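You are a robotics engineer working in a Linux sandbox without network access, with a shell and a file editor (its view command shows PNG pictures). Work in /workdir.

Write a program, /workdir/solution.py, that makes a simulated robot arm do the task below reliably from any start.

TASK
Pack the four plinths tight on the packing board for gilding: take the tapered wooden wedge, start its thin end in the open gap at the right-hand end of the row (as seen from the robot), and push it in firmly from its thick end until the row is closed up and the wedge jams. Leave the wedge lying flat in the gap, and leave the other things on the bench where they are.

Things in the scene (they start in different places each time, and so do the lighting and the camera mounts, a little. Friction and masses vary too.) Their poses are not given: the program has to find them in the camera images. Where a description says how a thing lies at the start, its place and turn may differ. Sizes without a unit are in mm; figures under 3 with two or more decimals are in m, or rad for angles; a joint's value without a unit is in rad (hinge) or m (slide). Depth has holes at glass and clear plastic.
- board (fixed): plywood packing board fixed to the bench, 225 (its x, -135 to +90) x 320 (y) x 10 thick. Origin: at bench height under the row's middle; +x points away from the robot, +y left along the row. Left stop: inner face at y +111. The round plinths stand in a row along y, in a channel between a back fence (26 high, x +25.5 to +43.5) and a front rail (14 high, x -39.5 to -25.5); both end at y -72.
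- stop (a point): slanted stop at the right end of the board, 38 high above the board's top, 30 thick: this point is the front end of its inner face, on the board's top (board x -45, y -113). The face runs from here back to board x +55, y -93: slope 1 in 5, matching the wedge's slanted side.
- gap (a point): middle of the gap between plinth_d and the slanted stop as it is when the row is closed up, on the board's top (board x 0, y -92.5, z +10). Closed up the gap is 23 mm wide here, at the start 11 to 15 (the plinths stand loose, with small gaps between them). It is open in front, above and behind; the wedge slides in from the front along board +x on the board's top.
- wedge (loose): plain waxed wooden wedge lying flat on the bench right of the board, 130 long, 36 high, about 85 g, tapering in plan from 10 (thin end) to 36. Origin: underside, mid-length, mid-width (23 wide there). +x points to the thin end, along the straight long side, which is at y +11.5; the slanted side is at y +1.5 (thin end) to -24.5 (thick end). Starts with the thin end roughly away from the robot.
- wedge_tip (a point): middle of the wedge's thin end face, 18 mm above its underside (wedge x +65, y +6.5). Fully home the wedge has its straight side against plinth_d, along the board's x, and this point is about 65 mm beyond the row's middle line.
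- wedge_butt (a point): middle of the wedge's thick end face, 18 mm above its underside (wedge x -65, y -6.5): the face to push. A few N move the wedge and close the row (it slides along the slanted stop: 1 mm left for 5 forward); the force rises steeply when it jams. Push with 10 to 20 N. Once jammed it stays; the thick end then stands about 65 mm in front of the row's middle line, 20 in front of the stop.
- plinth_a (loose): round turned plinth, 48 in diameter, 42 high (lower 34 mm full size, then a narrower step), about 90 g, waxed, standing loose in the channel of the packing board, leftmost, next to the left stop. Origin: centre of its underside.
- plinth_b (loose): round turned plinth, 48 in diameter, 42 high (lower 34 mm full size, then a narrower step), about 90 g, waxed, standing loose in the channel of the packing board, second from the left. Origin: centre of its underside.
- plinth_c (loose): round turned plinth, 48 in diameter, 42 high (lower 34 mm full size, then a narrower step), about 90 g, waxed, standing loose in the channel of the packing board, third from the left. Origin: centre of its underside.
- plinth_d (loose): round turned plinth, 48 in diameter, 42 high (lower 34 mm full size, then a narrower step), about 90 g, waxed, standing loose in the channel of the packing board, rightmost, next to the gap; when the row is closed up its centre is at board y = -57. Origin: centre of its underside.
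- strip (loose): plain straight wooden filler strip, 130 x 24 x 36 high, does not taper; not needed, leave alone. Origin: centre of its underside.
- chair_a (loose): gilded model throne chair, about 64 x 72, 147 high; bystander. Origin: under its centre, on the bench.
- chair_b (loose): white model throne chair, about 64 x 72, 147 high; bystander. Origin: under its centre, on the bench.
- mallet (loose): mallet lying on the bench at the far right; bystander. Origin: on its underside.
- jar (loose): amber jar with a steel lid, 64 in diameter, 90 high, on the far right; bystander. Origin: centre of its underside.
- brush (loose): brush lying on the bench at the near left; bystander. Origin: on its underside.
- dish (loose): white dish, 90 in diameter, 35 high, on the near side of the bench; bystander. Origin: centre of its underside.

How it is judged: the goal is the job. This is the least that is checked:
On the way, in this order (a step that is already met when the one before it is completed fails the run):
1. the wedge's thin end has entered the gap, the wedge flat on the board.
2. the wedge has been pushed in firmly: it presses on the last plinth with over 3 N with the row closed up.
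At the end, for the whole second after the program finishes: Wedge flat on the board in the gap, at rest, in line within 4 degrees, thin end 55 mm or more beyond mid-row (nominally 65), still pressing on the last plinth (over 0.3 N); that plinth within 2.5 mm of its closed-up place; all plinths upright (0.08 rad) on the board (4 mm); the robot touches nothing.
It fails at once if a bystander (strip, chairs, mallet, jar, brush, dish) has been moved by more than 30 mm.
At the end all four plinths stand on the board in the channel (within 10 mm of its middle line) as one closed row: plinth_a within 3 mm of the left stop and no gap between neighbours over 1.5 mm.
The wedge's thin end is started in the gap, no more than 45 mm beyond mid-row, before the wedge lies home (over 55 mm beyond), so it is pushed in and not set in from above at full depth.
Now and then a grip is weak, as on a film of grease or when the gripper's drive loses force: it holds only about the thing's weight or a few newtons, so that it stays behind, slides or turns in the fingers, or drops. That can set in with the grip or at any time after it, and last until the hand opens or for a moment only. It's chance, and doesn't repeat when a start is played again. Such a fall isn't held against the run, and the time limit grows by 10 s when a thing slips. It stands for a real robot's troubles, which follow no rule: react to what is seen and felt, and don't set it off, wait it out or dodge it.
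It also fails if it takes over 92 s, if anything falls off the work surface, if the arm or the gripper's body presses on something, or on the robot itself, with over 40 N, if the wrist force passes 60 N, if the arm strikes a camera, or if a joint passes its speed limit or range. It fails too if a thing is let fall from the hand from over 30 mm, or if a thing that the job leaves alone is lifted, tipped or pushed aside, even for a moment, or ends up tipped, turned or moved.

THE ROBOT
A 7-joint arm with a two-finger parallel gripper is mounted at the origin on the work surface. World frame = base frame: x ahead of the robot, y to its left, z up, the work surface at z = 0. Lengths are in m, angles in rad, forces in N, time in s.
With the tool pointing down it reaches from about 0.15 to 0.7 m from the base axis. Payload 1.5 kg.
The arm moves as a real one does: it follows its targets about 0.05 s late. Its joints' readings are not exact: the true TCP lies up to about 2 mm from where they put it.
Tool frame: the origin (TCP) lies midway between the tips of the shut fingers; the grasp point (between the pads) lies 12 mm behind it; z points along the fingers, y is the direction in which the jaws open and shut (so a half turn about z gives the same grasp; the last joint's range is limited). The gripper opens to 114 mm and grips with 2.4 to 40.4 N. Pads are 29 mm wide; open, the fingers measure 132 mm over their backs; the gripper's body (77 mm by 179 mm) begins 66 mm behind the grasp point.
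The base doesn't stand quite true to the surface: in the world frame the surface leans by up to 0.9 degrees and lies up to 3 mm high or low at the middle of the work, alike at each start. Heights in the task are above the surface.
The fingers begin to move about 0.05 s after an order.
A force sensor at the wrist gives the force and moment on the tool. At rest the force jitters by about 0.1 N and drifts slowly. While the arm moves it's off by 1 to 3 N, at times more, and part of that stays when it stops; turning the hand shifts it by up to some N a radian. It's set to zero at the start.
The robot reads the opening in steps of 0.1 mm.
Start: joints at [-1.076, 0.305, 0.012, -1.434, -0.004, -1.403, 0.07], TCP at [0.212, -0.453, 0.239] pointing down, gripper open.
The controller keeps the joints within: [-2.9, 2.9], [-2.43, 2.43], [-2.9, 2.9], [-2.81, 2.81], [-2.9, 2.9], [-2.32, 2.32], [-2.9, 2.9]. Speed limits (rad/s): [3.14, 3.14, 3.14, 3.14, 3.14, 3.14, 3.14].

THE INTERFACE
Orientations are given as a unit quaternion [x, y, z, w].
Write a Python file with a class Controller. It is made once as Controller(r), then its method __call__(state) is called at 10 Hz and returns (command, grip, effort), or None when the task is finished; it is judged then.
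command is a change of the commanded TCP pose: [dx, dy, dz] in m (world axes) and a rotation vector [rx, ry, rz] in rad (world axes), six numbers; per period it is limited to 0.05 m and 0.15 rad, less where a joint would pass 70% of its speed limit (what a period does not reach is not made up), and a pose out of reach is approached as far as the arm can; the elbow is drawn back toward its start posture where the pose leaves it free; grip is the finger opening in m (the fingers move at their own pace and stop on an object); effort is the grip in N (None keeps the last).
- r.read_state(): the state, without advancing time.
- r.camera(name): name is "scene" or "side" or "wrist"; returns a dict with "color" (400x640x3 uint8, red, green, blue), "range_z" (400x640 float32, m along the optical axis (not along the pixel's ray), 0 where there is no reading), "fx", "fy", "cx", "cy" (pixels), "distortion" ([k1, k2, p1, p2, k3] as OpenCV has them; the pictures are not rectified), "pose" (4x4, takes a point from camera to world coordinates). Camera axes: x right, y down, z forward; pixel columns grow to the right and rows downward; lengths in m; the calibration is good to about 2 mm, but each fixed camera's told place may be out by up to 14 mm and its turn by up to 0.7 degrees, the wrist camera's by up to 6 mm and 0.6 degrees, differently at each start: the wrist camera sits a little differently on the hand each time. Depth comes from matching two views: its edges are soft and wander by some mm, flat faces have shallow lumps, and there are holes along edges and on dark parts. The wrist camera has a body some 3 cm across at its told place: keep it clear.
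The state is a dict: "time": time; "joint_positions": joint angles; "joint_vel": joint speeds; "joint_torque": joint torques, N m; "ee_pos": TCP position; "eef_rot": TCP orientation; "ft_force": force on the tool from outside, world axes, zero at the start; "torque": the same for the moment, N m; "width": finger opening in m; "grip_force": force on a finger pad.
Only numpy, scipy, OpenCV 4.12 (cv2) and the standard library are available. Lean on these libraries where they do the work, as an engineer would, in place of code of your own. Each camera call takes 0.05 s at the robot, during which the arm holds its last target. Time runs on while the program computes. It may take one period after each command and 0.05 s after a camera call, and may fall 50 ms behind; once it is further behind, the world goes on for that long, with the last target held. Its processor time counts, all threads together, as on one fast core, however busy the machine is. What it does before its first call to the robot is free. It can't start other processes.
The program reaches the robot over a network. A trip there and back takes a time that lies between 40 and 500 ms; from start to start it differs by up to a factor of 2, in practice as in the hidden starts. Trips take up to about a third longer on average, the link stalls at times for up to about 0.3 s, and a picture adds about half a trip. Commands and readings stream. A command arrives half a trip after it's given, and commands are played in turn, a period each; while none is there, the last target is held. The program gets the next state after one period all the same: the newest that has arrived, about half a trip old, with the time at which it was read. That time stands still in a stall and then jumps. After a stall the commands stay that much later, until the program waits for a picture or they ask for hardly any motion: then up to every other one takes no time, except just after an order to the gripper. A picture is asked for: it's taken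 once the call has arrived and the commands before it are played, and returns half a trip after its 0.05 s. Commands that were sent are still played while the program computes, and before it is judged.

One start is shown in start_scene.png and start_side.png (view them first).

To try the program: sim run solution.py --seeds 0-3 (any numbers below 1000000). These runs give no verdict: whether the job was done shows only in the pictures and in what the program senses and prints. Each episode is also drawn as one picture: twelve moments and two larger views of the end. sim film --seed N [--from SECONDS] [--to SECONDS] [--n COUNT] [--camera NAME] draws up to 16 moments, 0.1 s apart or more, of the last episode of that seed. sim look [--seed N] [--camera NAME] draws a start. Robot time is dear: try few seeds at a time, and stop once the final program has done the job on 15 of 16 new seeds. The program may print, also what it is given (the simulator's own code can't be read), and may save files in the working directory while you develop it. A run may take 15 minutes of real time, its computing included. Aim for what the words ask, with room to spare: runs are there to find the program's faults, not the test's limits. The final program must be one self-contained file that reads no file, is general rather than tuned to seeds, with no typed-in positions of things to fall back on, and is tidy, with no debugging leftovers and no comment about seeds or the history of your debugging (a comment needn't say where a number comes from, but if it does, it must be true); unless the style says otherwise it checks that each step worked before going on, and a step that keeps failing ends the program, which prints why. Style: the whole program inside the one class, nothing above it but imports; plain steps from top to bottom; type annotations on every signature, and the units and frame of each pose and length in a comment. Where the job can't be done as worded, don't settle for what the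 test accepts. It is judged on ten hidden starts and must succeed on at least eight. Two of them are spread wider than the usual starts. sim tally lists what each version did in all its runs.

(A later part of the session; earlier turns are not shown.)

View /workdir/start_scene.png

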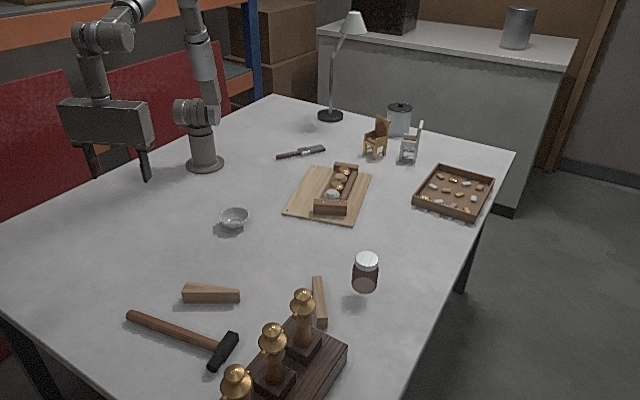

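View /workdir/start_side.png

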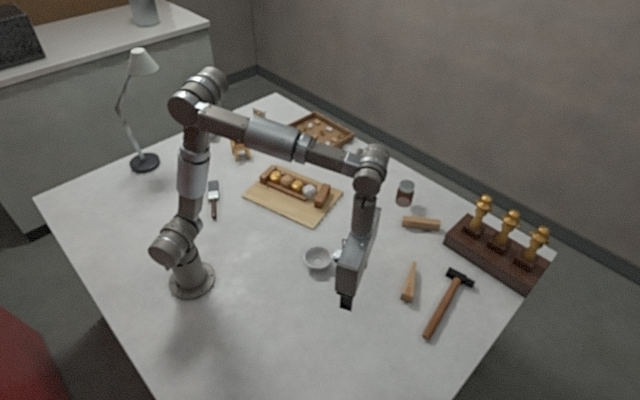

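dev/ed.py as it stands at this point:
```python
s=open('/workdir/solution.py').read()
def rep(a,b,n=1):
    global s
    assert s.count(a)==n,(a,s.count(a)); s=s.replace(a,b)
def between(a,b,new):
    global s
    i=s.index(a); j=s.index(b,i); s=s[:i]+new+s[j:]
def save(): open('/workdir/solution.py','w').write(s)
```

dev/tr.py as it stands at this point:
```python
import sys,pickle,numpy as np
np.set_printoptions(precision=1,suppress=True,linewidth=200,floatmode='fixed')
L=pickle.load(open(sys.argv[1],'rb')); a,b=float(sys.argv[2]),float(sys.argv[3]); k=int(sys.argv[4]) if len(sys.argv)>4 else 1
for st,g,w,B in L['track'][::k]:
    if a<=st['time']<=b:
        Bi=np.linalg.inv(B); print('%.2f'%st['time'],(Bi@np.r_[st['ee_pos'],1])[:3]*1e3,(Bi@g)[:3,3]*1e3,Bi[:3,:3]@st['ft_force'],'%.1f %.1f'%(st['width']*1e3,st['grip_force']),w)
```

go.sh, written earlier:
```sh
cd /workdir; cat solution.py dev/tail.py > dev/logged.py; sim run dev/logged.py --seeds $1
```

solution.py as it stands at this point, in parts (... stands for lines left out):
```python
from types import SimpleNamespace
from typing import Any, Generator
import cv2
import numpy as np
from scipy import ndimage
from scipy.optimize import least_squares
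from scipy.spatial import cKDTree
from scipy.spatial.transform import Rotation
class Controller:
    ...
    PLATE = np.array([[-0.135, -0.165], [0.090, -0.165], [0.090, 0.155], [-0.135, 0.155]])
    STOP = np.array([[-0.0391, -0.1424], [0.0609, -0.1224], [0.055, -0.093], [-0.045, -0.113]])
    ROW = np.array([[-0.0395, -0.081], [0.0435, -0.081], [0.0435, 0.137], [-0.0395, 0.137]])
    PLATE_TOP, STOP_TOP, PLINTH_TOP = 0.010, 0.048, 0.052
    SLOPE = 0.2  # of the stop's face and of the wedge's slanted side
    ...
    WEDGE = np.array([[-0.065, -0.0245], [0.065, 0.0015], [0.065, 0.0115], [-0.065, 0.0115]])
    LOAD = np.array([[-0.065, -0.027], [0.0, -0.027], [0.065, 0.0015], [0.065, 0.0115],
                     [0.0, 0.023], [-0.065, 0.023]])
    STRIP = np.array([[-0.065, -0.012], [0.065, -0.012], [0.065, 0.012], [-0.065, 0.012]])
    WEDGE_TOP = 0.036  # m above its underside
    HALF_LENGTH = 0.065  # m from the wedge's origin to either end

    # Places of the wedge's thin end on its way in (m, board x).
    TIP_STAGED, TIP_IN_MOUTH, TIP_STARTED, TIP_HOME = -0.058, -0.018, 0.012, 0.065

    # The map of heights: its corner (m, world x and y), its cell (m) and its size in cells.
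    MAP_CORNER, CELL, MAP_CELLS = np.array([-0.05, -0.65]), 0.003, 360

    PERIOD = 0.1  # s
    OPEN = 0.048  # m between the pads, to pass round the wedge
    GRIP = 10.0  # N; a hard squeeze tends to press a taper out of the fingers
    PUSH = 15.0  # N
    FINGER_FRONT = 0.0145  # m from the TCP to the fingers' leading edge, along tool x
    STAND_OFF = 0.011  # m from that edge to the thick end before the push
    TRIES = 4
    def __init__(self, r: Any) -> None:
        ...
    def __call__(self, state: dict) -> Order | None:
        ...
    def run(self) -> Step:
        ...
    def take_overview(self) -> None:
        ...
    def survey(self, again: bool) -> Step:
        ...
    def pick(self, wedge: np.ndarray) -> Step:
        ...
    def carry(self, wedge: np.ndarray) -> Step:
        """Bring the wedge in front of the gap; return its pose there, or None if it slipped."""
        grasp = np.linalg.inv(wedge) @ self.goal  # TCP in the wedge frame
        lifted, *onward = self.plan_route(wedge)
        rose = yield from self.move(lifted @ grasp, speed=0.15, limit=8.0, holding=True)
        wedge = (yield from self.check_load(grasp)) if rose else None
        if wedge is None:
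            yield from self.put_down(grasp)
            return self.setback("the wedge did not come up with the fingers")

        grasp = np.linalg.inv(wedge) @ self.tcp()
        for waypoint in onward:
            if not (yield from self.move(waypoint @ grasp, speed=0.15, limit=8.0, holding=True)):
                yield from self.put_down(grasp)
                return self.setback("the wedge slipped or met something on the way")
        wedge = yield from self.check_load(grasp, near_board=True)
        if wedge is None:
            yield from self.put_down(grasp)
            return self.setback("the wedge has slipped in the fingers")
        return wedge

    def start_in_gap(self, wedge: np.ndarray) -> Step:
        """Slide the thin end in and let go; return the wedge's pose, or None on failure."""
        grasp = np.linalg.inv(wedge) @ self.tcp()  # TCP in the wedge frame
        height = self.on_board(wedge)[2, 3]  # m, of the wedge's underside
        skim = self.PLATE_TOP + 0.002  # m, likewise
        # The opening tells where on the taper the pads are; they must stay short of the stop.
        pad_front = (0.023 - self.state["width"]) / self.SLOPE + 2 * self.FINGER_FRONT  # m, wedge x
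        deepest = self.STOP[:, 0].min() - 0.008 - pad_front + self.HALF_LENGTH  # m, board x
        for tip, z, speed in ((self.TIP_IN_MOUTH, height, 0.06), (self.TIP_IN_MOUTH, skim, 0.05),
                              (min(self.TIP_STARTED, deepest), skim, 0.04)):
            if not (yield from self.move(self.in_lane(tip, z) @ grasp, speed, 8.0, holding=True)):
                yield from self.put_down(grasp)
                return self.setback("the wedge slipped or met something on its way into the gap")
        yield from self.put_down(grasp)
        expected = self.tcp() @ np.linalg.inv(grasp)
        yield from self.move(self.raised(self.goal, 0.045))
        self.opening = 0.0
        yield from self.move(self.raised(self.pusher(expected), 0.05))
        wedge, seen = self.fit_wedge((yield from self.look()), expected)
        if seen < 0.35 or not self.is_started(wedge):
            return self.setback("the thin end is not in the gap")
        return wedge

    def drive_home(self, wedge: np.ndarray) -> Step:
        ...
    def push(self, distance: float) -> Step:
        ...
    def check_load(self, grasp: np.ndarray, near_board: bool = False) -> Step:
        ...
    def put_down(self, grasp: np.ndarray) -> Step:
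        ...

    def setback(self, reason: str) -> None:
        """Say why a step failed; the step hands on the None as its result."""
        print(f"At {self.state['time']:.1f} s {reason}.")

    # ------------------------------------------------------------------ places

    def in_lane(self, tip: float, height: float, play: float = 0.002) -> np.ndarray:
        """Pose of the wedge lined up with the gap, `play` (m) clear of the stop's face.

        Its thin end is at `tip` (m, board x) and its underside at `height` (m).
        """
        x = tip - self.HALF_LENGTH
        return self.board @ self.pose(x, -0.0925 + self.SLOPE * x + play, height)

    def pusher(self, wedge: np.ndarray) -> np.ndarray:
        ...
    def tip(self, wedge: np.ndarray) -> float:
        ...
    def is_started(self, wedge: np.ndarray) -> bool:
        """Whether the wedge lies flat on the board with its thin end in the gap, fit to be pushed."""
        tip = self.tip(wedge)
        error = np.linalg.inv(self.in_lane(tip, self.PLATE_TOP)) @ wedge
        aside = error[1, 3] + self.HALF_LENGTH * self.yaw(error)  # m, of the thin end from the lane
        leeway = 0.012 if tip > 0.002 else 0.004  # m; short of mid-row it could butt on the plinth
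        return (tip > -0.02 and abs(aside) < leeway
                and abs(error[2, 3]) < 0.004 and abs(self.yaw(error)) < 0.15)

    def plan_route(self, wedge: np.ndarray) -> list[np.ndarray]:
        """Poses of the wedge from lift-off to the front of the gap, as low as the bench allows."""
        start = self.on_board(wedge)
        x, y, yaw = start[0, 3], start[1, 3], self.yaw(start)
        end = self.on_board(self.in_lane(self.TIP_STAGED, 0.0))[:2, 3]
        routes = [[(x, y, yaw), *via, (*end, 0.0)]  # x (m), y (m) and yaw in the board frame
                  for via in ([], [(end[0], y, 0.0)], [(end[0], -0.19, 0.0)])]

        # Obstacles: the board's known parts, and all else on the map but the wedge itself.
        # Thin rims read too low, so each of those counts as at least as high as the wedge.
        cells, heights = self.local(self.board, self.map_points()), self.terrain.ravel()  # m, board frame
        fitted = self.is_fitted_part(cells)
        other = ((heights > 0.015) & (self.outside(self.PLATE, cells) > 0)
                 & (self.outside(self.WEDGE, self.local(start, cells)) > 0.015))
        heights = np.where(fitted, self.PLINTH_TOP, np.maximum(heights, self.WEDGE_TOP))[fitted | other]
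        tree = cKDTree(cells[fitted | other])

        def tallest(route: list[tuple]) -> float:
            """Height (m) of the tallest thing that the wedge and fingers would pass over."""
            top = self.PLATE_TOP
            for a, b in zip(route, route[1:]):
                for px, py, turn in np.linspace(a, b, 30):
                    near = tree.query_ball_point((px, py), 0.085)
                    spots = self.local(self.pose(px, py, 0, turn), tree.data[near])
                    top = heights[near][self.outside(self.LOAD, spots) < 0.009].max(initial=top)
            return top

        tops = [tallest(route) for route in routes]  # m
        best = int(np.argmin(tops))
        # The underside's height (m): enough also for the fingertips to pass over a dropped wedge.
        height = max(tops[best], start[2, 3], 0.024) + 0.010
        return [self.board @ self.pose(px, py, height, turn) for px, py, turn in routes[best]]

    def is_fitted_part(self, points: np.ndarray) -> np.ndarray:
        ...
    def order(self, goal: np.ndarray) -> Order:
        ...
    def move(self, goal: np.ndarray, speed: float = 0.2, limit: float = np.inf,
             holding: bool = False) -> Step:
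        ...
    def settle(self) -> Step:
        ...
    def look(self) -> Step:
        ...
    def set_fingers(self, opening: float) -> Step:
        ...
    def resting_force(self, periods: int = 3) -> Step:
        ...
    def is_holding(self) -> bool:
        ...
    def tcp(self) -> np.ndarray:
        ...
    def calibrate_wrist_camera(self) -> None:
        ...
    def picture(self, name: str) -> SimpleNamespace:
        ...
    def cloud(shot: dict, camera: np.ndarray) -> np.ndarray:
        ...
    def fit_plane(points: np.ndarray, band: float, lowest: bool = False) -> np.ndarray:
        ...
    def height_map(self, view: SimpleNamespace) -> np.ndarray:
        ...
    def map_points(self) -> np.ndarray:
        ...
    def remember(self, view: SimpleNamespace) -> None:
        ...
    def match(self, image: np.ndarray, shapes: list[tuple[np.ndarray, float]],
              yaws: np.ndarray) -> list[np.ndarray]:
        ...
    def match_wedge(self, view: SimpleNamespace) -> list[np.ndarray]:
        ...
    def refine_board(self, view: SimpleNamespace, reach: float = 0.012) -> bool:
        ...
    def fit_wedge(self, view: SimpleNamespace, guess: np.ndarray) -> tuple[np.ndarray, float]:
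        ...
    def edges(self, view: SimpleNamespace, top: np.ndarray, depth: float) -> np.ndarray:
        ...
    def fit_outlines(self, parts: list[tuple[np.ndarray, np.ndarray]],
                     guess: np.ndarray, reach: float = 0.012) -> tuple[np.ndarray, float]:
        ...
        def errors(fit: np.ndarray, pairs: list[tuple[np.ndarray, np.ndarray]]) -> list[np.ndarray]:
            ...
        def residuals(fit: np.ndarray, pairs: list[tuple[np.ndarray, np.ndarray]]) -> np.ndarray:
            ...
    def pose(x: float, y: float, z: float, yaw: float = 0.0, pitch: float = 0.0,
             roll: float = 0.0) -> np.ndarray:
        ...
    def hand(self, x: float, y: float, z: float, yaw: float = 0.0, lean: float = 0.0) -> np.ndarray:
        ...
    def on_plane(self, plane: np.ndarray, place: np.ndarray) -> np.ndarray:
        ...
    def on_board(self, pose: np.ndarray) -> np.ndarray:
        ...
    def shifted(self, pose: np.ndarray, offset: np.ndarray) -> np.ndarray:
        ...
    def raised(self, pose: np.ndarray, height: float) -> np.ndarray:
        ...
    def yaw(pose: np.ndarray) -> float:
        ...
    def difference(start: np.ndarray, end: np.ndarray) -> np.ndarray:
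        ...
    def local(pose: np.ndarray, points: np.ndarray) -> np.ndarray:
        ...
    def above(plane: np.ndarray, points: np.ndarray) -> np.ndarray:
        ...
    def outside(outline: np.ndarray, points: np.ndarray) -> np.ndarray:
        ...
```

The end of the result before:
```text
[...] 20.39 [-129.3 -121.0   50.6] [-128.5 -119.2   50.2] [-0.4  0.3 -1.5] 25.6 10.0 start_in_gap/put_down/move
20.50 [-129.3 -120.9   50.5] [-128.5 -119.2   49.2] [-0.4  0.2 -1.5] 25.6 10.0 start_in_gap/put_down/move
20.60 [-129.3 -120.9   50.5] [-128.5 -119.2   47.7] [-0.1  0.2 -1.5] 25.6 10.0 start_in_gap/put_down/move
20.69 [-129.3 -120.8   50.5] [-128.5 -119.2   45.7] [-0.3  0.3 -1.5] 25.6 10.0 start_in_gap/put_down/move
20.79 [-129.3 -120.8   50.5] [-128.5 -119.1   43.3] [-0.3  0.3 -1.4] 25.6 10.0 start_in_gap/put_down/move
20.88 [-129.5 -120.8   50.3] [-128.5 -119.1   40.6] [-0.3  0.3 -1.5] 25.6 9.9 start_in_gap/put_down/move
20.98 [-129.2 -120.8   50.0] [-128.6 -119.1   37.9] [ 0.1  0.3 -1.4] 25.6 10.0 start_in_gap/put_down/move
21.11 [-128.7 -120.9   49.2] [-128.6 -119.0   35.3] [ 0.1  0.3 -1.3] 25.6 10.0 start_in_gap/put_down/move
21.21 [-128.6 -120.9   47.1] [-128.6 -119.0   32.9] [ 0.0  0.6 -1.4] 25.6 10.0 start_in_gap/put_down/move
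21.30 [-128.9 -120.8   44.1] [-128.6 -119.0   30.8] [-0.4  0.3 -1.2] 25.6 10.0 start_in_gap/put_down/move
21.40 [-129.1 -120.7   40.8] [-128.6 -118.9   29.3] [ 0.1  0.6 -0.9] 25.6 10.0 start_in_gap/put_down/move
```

```bash
cd /workdir/dev; python3 - <<'E'
from ed import *
rep("""    # Places of the wedge's thin end on its way in (m, board x).
    TIP_STAGED, TIP_IN_MOUTH, TIP_STARTED, TIP_HOME = -0.058, -0.018, 0.012, 0.065
""","""    # Places of the wedge's thin end on its way in (m, board x), and the wedge's play from the
    # stop's face at each (m): it passes the stop's front corner with room and closes in after.
    TIP_STAGED, TIP_IN_MOUTH, TIP_STARTED, TIP_HOME = -0.058, -0.018, 0.012, 0.065
    PLAY_STAGED, PLAY_IN_MOUTH, PLAY_STARTED = 0.013, 0.0055, 0.002
""")
between("        for tip, z, speed in (","                yield from self.put_down(grasp)\n                return self.setback(\"the wedge slipped or met something on its way into",
"""        for waypoint in (self.in_lane(self.TIP_IN_MOUTH, height, self.PLAY_IN_MOUTH),
                         self.in_lane(self.TIP_IN_MOUTH, skim, self.PLAY_IN_MOUTH),
                         self.in_lane(min(self.TIP_STARTED, deepest), skim, self.PLAY_STARTED)):
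            if not (yield from self.move(waypoint @ grasp, speed=0.05, limit=8.0, holding=True)):
""")
rep("height: float, play: float = 0.002)","height: float, play: float)")
rep("self.in_lane(tip, self.PLATE_TOP))","self.in_lane(tip, self.PLATE_TOP, self.PLAY_STARTED))")
rep("self.in_lane(self.TIP_STAGED, 0.0)","self.in_lane(self.TIP_STAGED, 0.0, self.PLAY_STAGED)")
save()
E
cd ..; bash dev/go.sh 113 > dev/o2.txt; cut -c1-150 dev/o2.txt;  python3 dev/tr.py $(grep -o '/workdir/dev/r_.*pkl' dev/o2.txt) 17.5 23.5 2
```

```text
seed 113: ran (42.02 s, 0.72 s of it while the program computed)
  peaks (forces smoothed over 0.04 s; joint_speed as a share of its limit): {'wrist_N': 18.26, 'joint_speed': 0.24}
  printed:
    4.9 board [604.6, 14.2, -2.4, 3.7, 0.3, -0.7] cov 0.88 was [-16.3, 7.8, -0.2, 2.3]
    4.9 wedge [-118.9, -334.5, -0.3, 25.7, -0.3, 1.6] guess [-117.9, -338.0, -0.0, 26.3, 0.0, 0.0] cov 0.99 w 0.5
    8.3 wedge [-115.9, -331.4, -1.8, 25.7, 0.4, -0.1] guess [-118.9, -334.5, -0.3, 25.7, -0.3, 1.6] cov 1.00 w 48.0
    route [[-115.9, -331.4, 34.0, 25.7], [-123.0, -104.1, 34.0, 0.0]]
    13.9 wedge [-114.6, -331.8, 34.6, 26.4, -0.3, -0.3] guess [-116.8, -333.2, 34.4, 25.5, 0.0, -0.1] cov 0.57 w 28.3
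    17.8 board [605.3, 16.9, -2.4, 3.6, 0.4, -0.7] cov 0.36 was [-0.8, -2.6, -0.1, 0.1]
    17.8 wedge [-125.0, -109.3, 34.3, -0.0, -0.1, -0.0] guess [-124.5, -109.1, 34.2, -0.2, -0.1, -0.0] cov 0.56 w 28.3
    25.9 wedge [-55.9, -103.4, 10.2, -0.1, -0.0, 0.3] guess [-56.2, -103.7, 10.2, -0.2, 0.0, -0.1] cov 0.75 w 0.5
    40.0 board [605.0, 16.1, -2.0, 3.9, 0.4, -0.7] cov 0.81 was [0.3, 0.8, -0.4, -0.3]
    40.0 wedge [3.8, -92.1, 10.0, 0.2, -0.0, 0.5] guess [0.0, -92.5, 10.0, -0.0, 0.0, -0.0] cov 0.65 w 0.5
    Pushed with 16.0 N: thin end 68.7 mm beyond mid-row, 0.2 degrees off line, 0.5 off flat.
    Done: the wedge is jammed and the row is closed.
    /workdir/dev/r_1799219286418.pkl
seed 113 drawn, picture: /workdir/pics/film_45_113.png
1 run
18.04 [-145.2 -111.0   51.8] [-139.8 -108.5   51.8] [-0.3  0.1 -1.4] 28.3 9.9 start_in_gap/move
18.27 [-145.0 -110.6   51.8] [-132.7 -107.9   51.8] [-0.3  0.4 -1.2] 28.3 9.9 start_in_gap/move
18.43 [-143.7 -110.0   52.6] [-123.7 -107.1   51.8] [-1.1  0.7 -1.2] 28.3 9.9 start_in_gap/move
18.64 [-135.2 -109.8   53.0] [-114.8 -106.3   51.8] [-0.5  0.4 -1.2] 28.3 9.9 start_in_gap/move
18.87 [-126.8 -109.3   52.1] [-107.7 -105.7   51.8] [-0.1  0.5 -1.6] 28.3 9.9 start_in_gap/move
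19.07 [-117.5 -108.8   51.8] [-103.7 -105.4   51.8] [-0.1  0.2 -1.5] 28.3 9.9 start_in_gap/move
19.27 [-109.6 -107.8   51.8] [-103.2 -105.3   51.0] [-0.4  0.4 -1.5] 28.3 9.9 start_in_gap/move
19.46 [-104.8 -107.3   51.8] [-103.2 -105.3   45.0] [-0.6  0.6 -1.1] 28.3 9.9 start_in_gap/move
19.63 [-103.4 -107.0   51.7] [-103.2 -105.3   36.5] [-0.4  0.3 -1.5] 28.3 9.9 start_in_gap/move
19.86 [-102.1 -106.7   48.9] [-103.2 -105.3   30.5] [-0.2  0.6 -1.1] 28.3 9.9 start_in_gap/move
20.07 [-103.4 -106.5   39.7] [-102.5 -105.3   29.6] [ 0.5  0.5 -1.2] 28.3 9.9 start_in_gap/move
20.27 [-104.0 -106.9   32.0] [ -97.6 -104.9   29.6] [-0.3  0.4 -1.5] 28.3 9.9 start_in_gap/move
20.47 [-104.2 -107.1   29.5] [ -89.6 -104.3   29.6] [-0.3  0.3 -1.4] 28.3 9.9 start_in_gap/move
20.65 [-103.3 -106.5   28.3] [ -81.6 -103.8   29.6] [-0.6  0.2 -1.7] 28.3 9.9 start_in_gap/move
20.85 [ -94.6 -106.5   29.1] [ -76.6 -103.4   29.6] [-0.4  0.0 -1.2] 28.3 9.9 start_in_gap/move
21.07 [ -85.0 -106.3   29.4] [ -75.9 -103.4   29.6] [-0.1  0.6 -1.7] 28.3 9.9 start_in_gap/put_down/settle
21.26 [ -78.7 -106.0   29.5] [ -75.9 -103.4   29.6] [-0.3  0.4 -1.4] 28.3 9.9 start_in_gap/put_down/settle
21.44 [ -76.5 -105.5   29.6] [ -75.9 -103.4   29.6] [-0.1  0.4 -1.5] 28.3 9.9 start_in_gap/put_down/settle
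21.61 [ -76.6 -105.3   29.6] [ -75.9 -103.3   28.2] [-0.2  0.6 -1.5] 28.3 9.9 start_in_gap/put_down/move
21.86 [ -76.5 -104.9   29.5] [ -75.9 -103.3   27.7] [-0.4  0.5 -1.5] 28.3 9.9 start_in_gap/put_down/settle
22.02 [ -76.5 -104.7   29.5] [ -75.9 -103.3   27.7] [-0.4  0.4 -1.4] 28.3 9.9 start_in_gap/put_down/settle
22.27 [ -75.6 -104.5   28.5] [ -75.9 -103.3   27.7] [-0.4  0.4 -1.4] 28.3 9.9 start_in_gap/put_down/settle
22.47 [ -75.5 -105.0   28.4] [ -75.9 -103.3   27.7] [-0.1  0.2 -1.2] 28.3 9.9 start_in_gap/put_down/set_fingers
22.65 [ -76.3 -105.1   28.0] [ -75.9 -103.3   27.7] [-0.1  0.6 -1.4] 28.3 9.9 start_in_gap/put_down/set_fingers
22.86 [ -76.5 -105.3   27.9] [ -75.9 -103.3   27.7] [-0.1  0.5 -0.4] 37.8 0.0 start_in_gap/put_down/set_fingers
23.07 [ -76.7 -105.2   27.7] [ -75.9 -103.4   32.9] [-0.3  0.2 -0.3] 47.8 0.0 start_in_gap/move
23.24 [ -76.7 -105.2   27.6] [ -75.8 -103.6   46.3] [-0.2  0.1 -0.5] 48.0 0.0 start_in_gap/move
23.47 [ -77.3 -105.0   27.6] [ -75.7 -103.8   61.4] [-0.2  0.2 -0.9] 48.0 0.0 start_in_gap/move
```

```bash
cd /workdir; sim run solution.py --seeds 200-207 | grep -v drawn; sim run solution.py --seeds 208-215 | grep -v drawn; sim tally | tail -1; python3 - <<'E'
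import cv2,glob,numpy as np
fs=sorted(glob.glob('pics/film_*_2[01]?.png'),key=lambda f:f[-7:]); e=[]
for f in fs:
    w=cv2.imread(f)[675:1000,0:468].copy(); cv2.putText(w,f[-7:-4],(400,30),0,.8,(0,0,255),2); e.append(w)
cv2.imwrite('dev/b.png',np.vstack([np.hstack(e[i:i+4]) for i in range(0,16,4)]))
E
```

View /workdir/dev/b.png

```text
seed 200: ran (44.23 s, 0.85 s of it while the program computed)
  peaks (forces smoothed over 0.04 s; joint_speed as a share of its limit): {'wrist_N': 19.1, 'joint_speed': 0.19}
  printed:
    Pushed with 17.0 N: thin end 68.4 mm beyond mid-row, 0.2 degrees off line, 0.3 off flat.
    Done: the wedge is jammed and the row is closed.
seed 201: ran (46.02 s, 0.92 s of it while the program computed)
  peaks (forces smoothed over 0.04 s; joint_speed as a share of its limit): {'wrist_N': 18.13, 'joint_speed': 0.23}
  printed:
    Pushed with 16.1 N: thin end 69.6 mm beyond mid-row, 0.5 degrees off line, 0.3 off flat.
    Done: the wedge is jammed and the row is closed.
seed 202: ran (43.52 s, 0.98 s of it while the program computed)
  peaks (forces smoothed over 0.04 s; joint_speed as a share of its limit): {'wrist_N': 17.56, 'joint_speed': 0.26}
  printed:
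    Pushed with 15.9 N: thin end 69.2 mm beyond mid-row, 0.3 degrees off line, 0.1 off flat.
    Done: the wedge is jammed and the row is closed.
seed 203: ran (45.25 s, 0.84 s of it while the program computed)
  peaks (forces smoothed over 0.04 s; joint_speed as a share of its limit): {'wrist_N': 18.54, 'joint_speed': 0.23}
  printed:
    Pushed with 16.2 N: thin end 68.2 mm beyond mid-row, 0.1 degrees off line, 0.3 off flat.
    Done: the wedge is jammed and the row is closed.
seed 204: ran (41.21 s, 0.91 s of it while the program computed)
  peaks (forces smoothed over 0.04 s; joint_speed as a share of its limit): {'wrist_N': 17.96, 'joint_speed': 0.15}
  printed:
    Pushed with 15.8 N: thin end 68.5 mm beyond mid-row, 0.1 degrees off line, 0.1 off flat.
    Done: the wedge is jammed and the row is closed.
seed 205: ran (43.06 s, 0.85 s of it while the program computed)
  peaks (forces smoothed over 0.04 s; joint_speed as a share of its limit): {'wrist_N': 18.16, 'joint_speed': 0.19}
  printed:
    Pushed with 16.1 N: thin end 68.4 mm beyond mid-row, 0.0 degrees off line, 0.5 off flat.
    Done: the wedge is jammed and the row is closed.
seed 206: ran (40.99 s, 0.91 s of it while the program computed)
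  peaks (forces smoothed over 0.04 s; joint_speed as a share of its limit): {'wrist_N': 17.76, 'joint_speed': 0.19}
  printed:
    Pushed with 15.4 N: thin end 68.9 mm beyond mid-row, -0.1 degrees off line, 0.5 off flat.
    Done: the wedge is jammed and the row is closed.
seed 207: ran (42.04 s, 0.85 s of it while the program computed)
  peaks (forces smoothed over 0.04 s; joint_speed as a share of its limit): {'wrist_N': 19.1, 'joint_speed': 0.2}
  printed:
    Pushed with 17.0 N: thin end 68.7 mm beyond mid-row, -0.2 degrees off line, 0.5 off flat.
    Done: the wedge is jammed and the row is closed.
8 run
seed 208: ran (44.76 s, 1.12 s of it while the program computed)
  peaks (forces smoothed over 0.04 s; joint_speed as a share of its limit): {'wrist_N': 18.74, 'joint_speed': 0.26}
  printed:
    Pushed with 16.3 N: thin end 68.1 mm beyond mid-row, 0.1 degrees off line, 0.3 off flat.
    Done: the wedge is jammed and the row is closed.
seed 209: ran (46.48 s, 0.83 s of it while the program computed)
  peaks (forces smoothed over 0.04 s; joint_speed as a share of its limit): {'wrist_N': 18.71, 'joint_speed': 0.38}
  printed:
    Pushed with 16.5 N: thin end 69.5 mm beyond mid-row, 0.1 degrees off line, 0.1 off flat.
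    Done: the wedge is jammed and the row is closed.
seed 210: ran (44.75 s, 0.81 s of it while the program computed)
  peaks (forces smoothed over 0.04 s; joint_speed as a share of its limit): {'wrist_N': 17.79, 'joint_speed': 0.32}
  printed:
    Pushed with 15.9 N: thin end 68.7 mm beyond mid-row, 0.1 degrees off line, 0.0 off flat.
    Done: the wedge is jammed and the row is closed.
seed 211: ran (42.78 s, 0.94 s of it while the program computed)
  peaks (forces smoothed over 0.04 s; joint_speed as a share of its limit): {'wrist_N': 17.81, 'joint_speed': 0.28}
  printed:
    Pushed with 15.9 N: thin end 68.4 mm beyond mid-row, -0.1 degrees off line, 0.6 off flat.
    Done: the wedge is jammed and the row is closed.
seed 212: ran (45.73 s, 0.8 s of it while the program computed)
  peaks (forces smoothed over 0.04 s; joint_speed as a share of its limit): {'wrist_N': 18.73, 'joint_speed': 0.22}
  printed:
    Pushed with 16.6 N: thin end 68.5 mm beyond mid-row, -0.0 degrees off line, 0.1 off flat.
    Done: the wedge is jammed and the row is closed.
seed 213: ran (46.49 s, 0.77 s of it while the program computed)
  peaks (forces smoothed over 0.04 s; joint_speed as a share of its limit): {'wrist_N': 18.96, 'joint_speed': 0.35}
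  printed:
    Pushed with 16.7 N: thin end 69.1 mm beyond mid-row, 0.7 degrees off line, 0.1 off flat.
    Done: the wedge is jammed and the row is closed.
seed 214: ran (43.79 s, 0.83 s of it while the program computed)
  peaks (forces smoothed over 0.04 s; joint_speed as a share of its limit): {'wrist_N': 17.05, 'joint_speed': 0.25}
  printed:
    Pushed with 15.4 N: thin end 69.1 mm beyond mid-row, 0.1 degrees off line, 0.7 off flat.
    Done: the wedge is jammed and the row is closed.
seed 215: ran (44.52 s, 1.07 s of it while the program computed)
  peaks (forces smoothed over 0.04 s; joint_speed as a share of its limit): {'wrist_N': 17.36, 'joint_speed': 0.15}
  printed:
    Pushed with 15.5 N: thin end 68.5 mm beyond mid-row, 0.2 degrees off line, 0.2 off flat.
    Done: the wedge is jammed and the row is closed.
8 run
version 16, solution.py as it stands: 16 runs, on seeds 200-215; peak wrist force 19 N, highest fall 0 mm, largest shift of a thing to be left alone 0 mm
```

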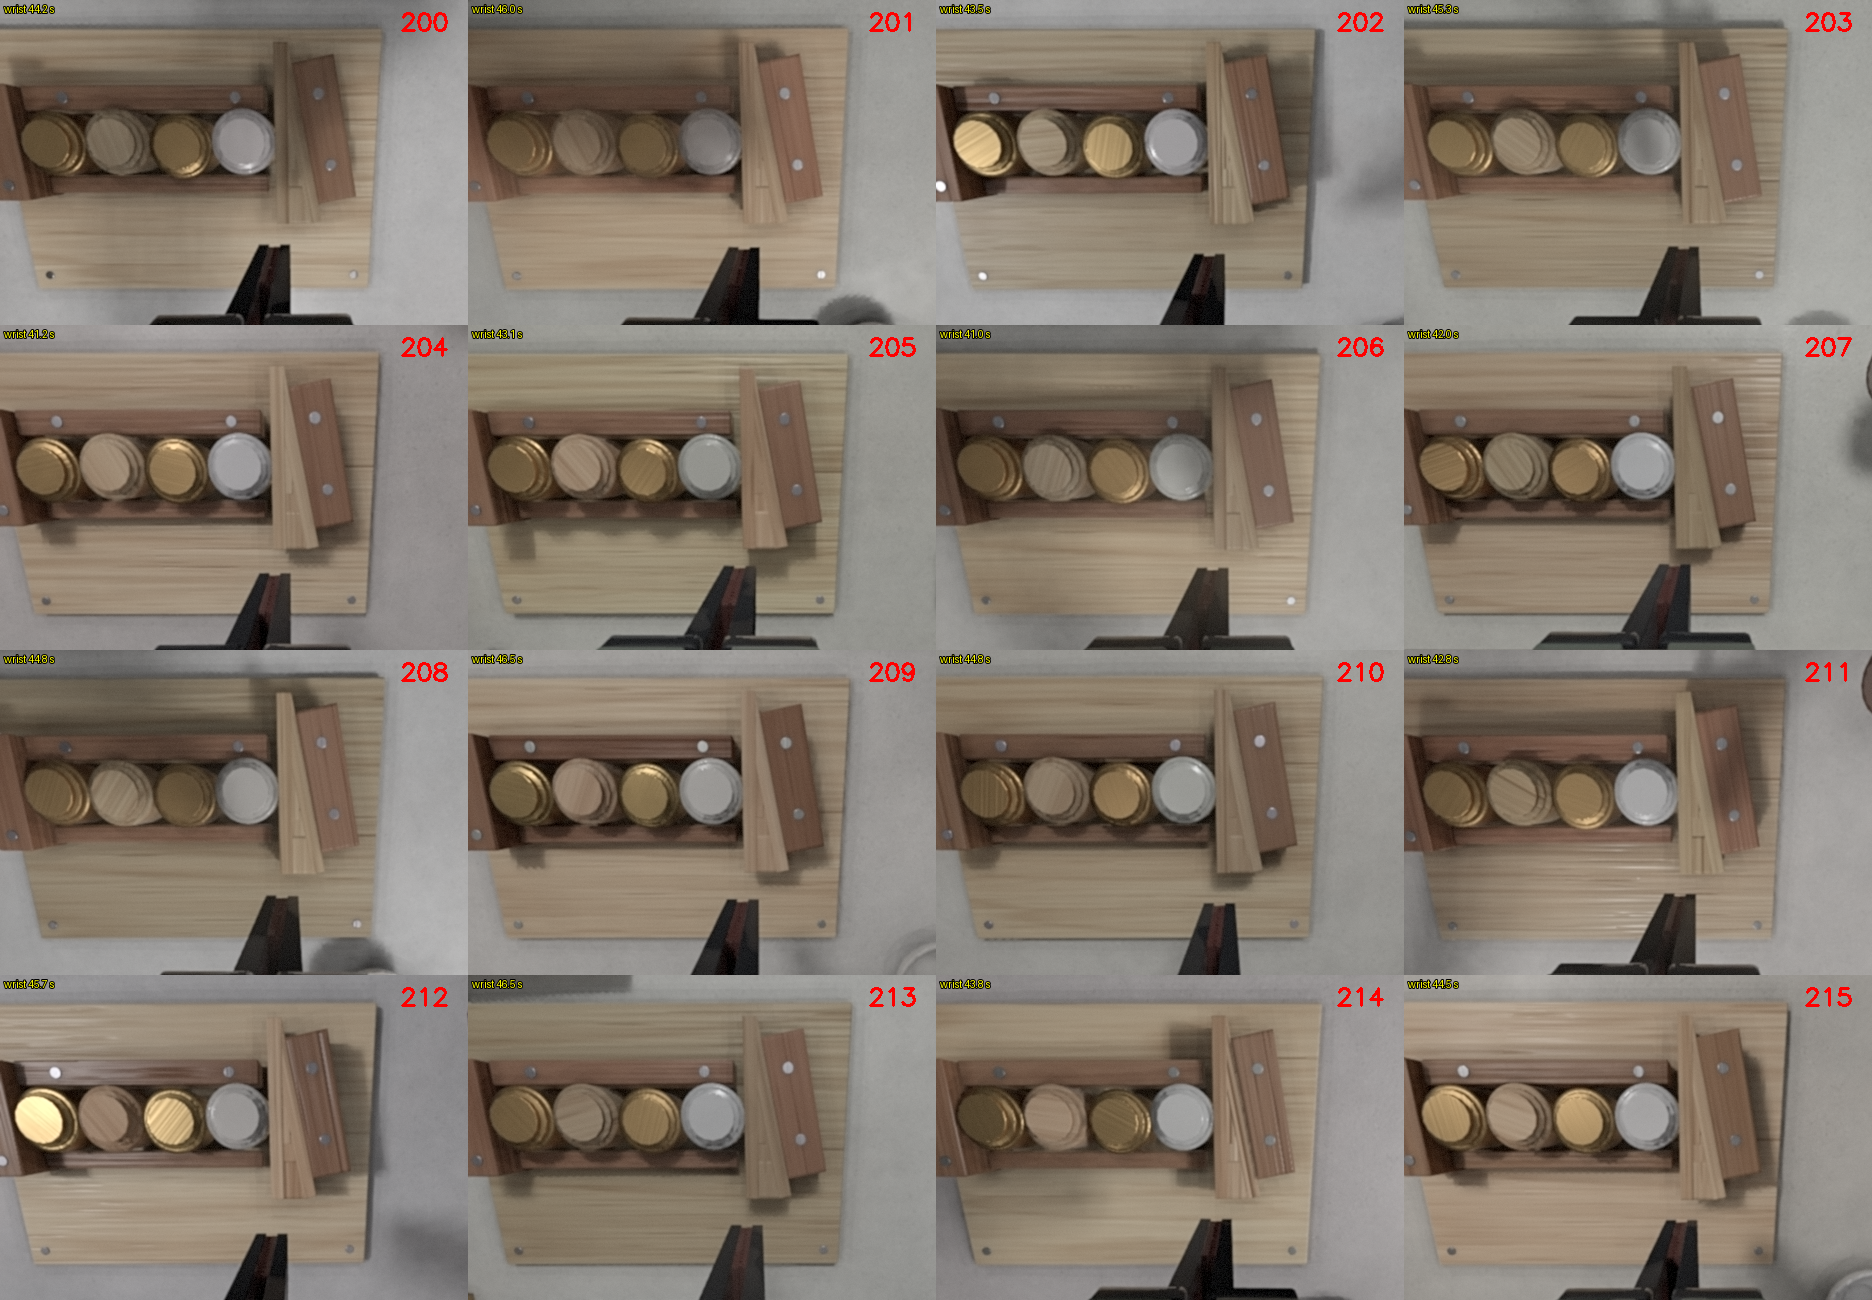

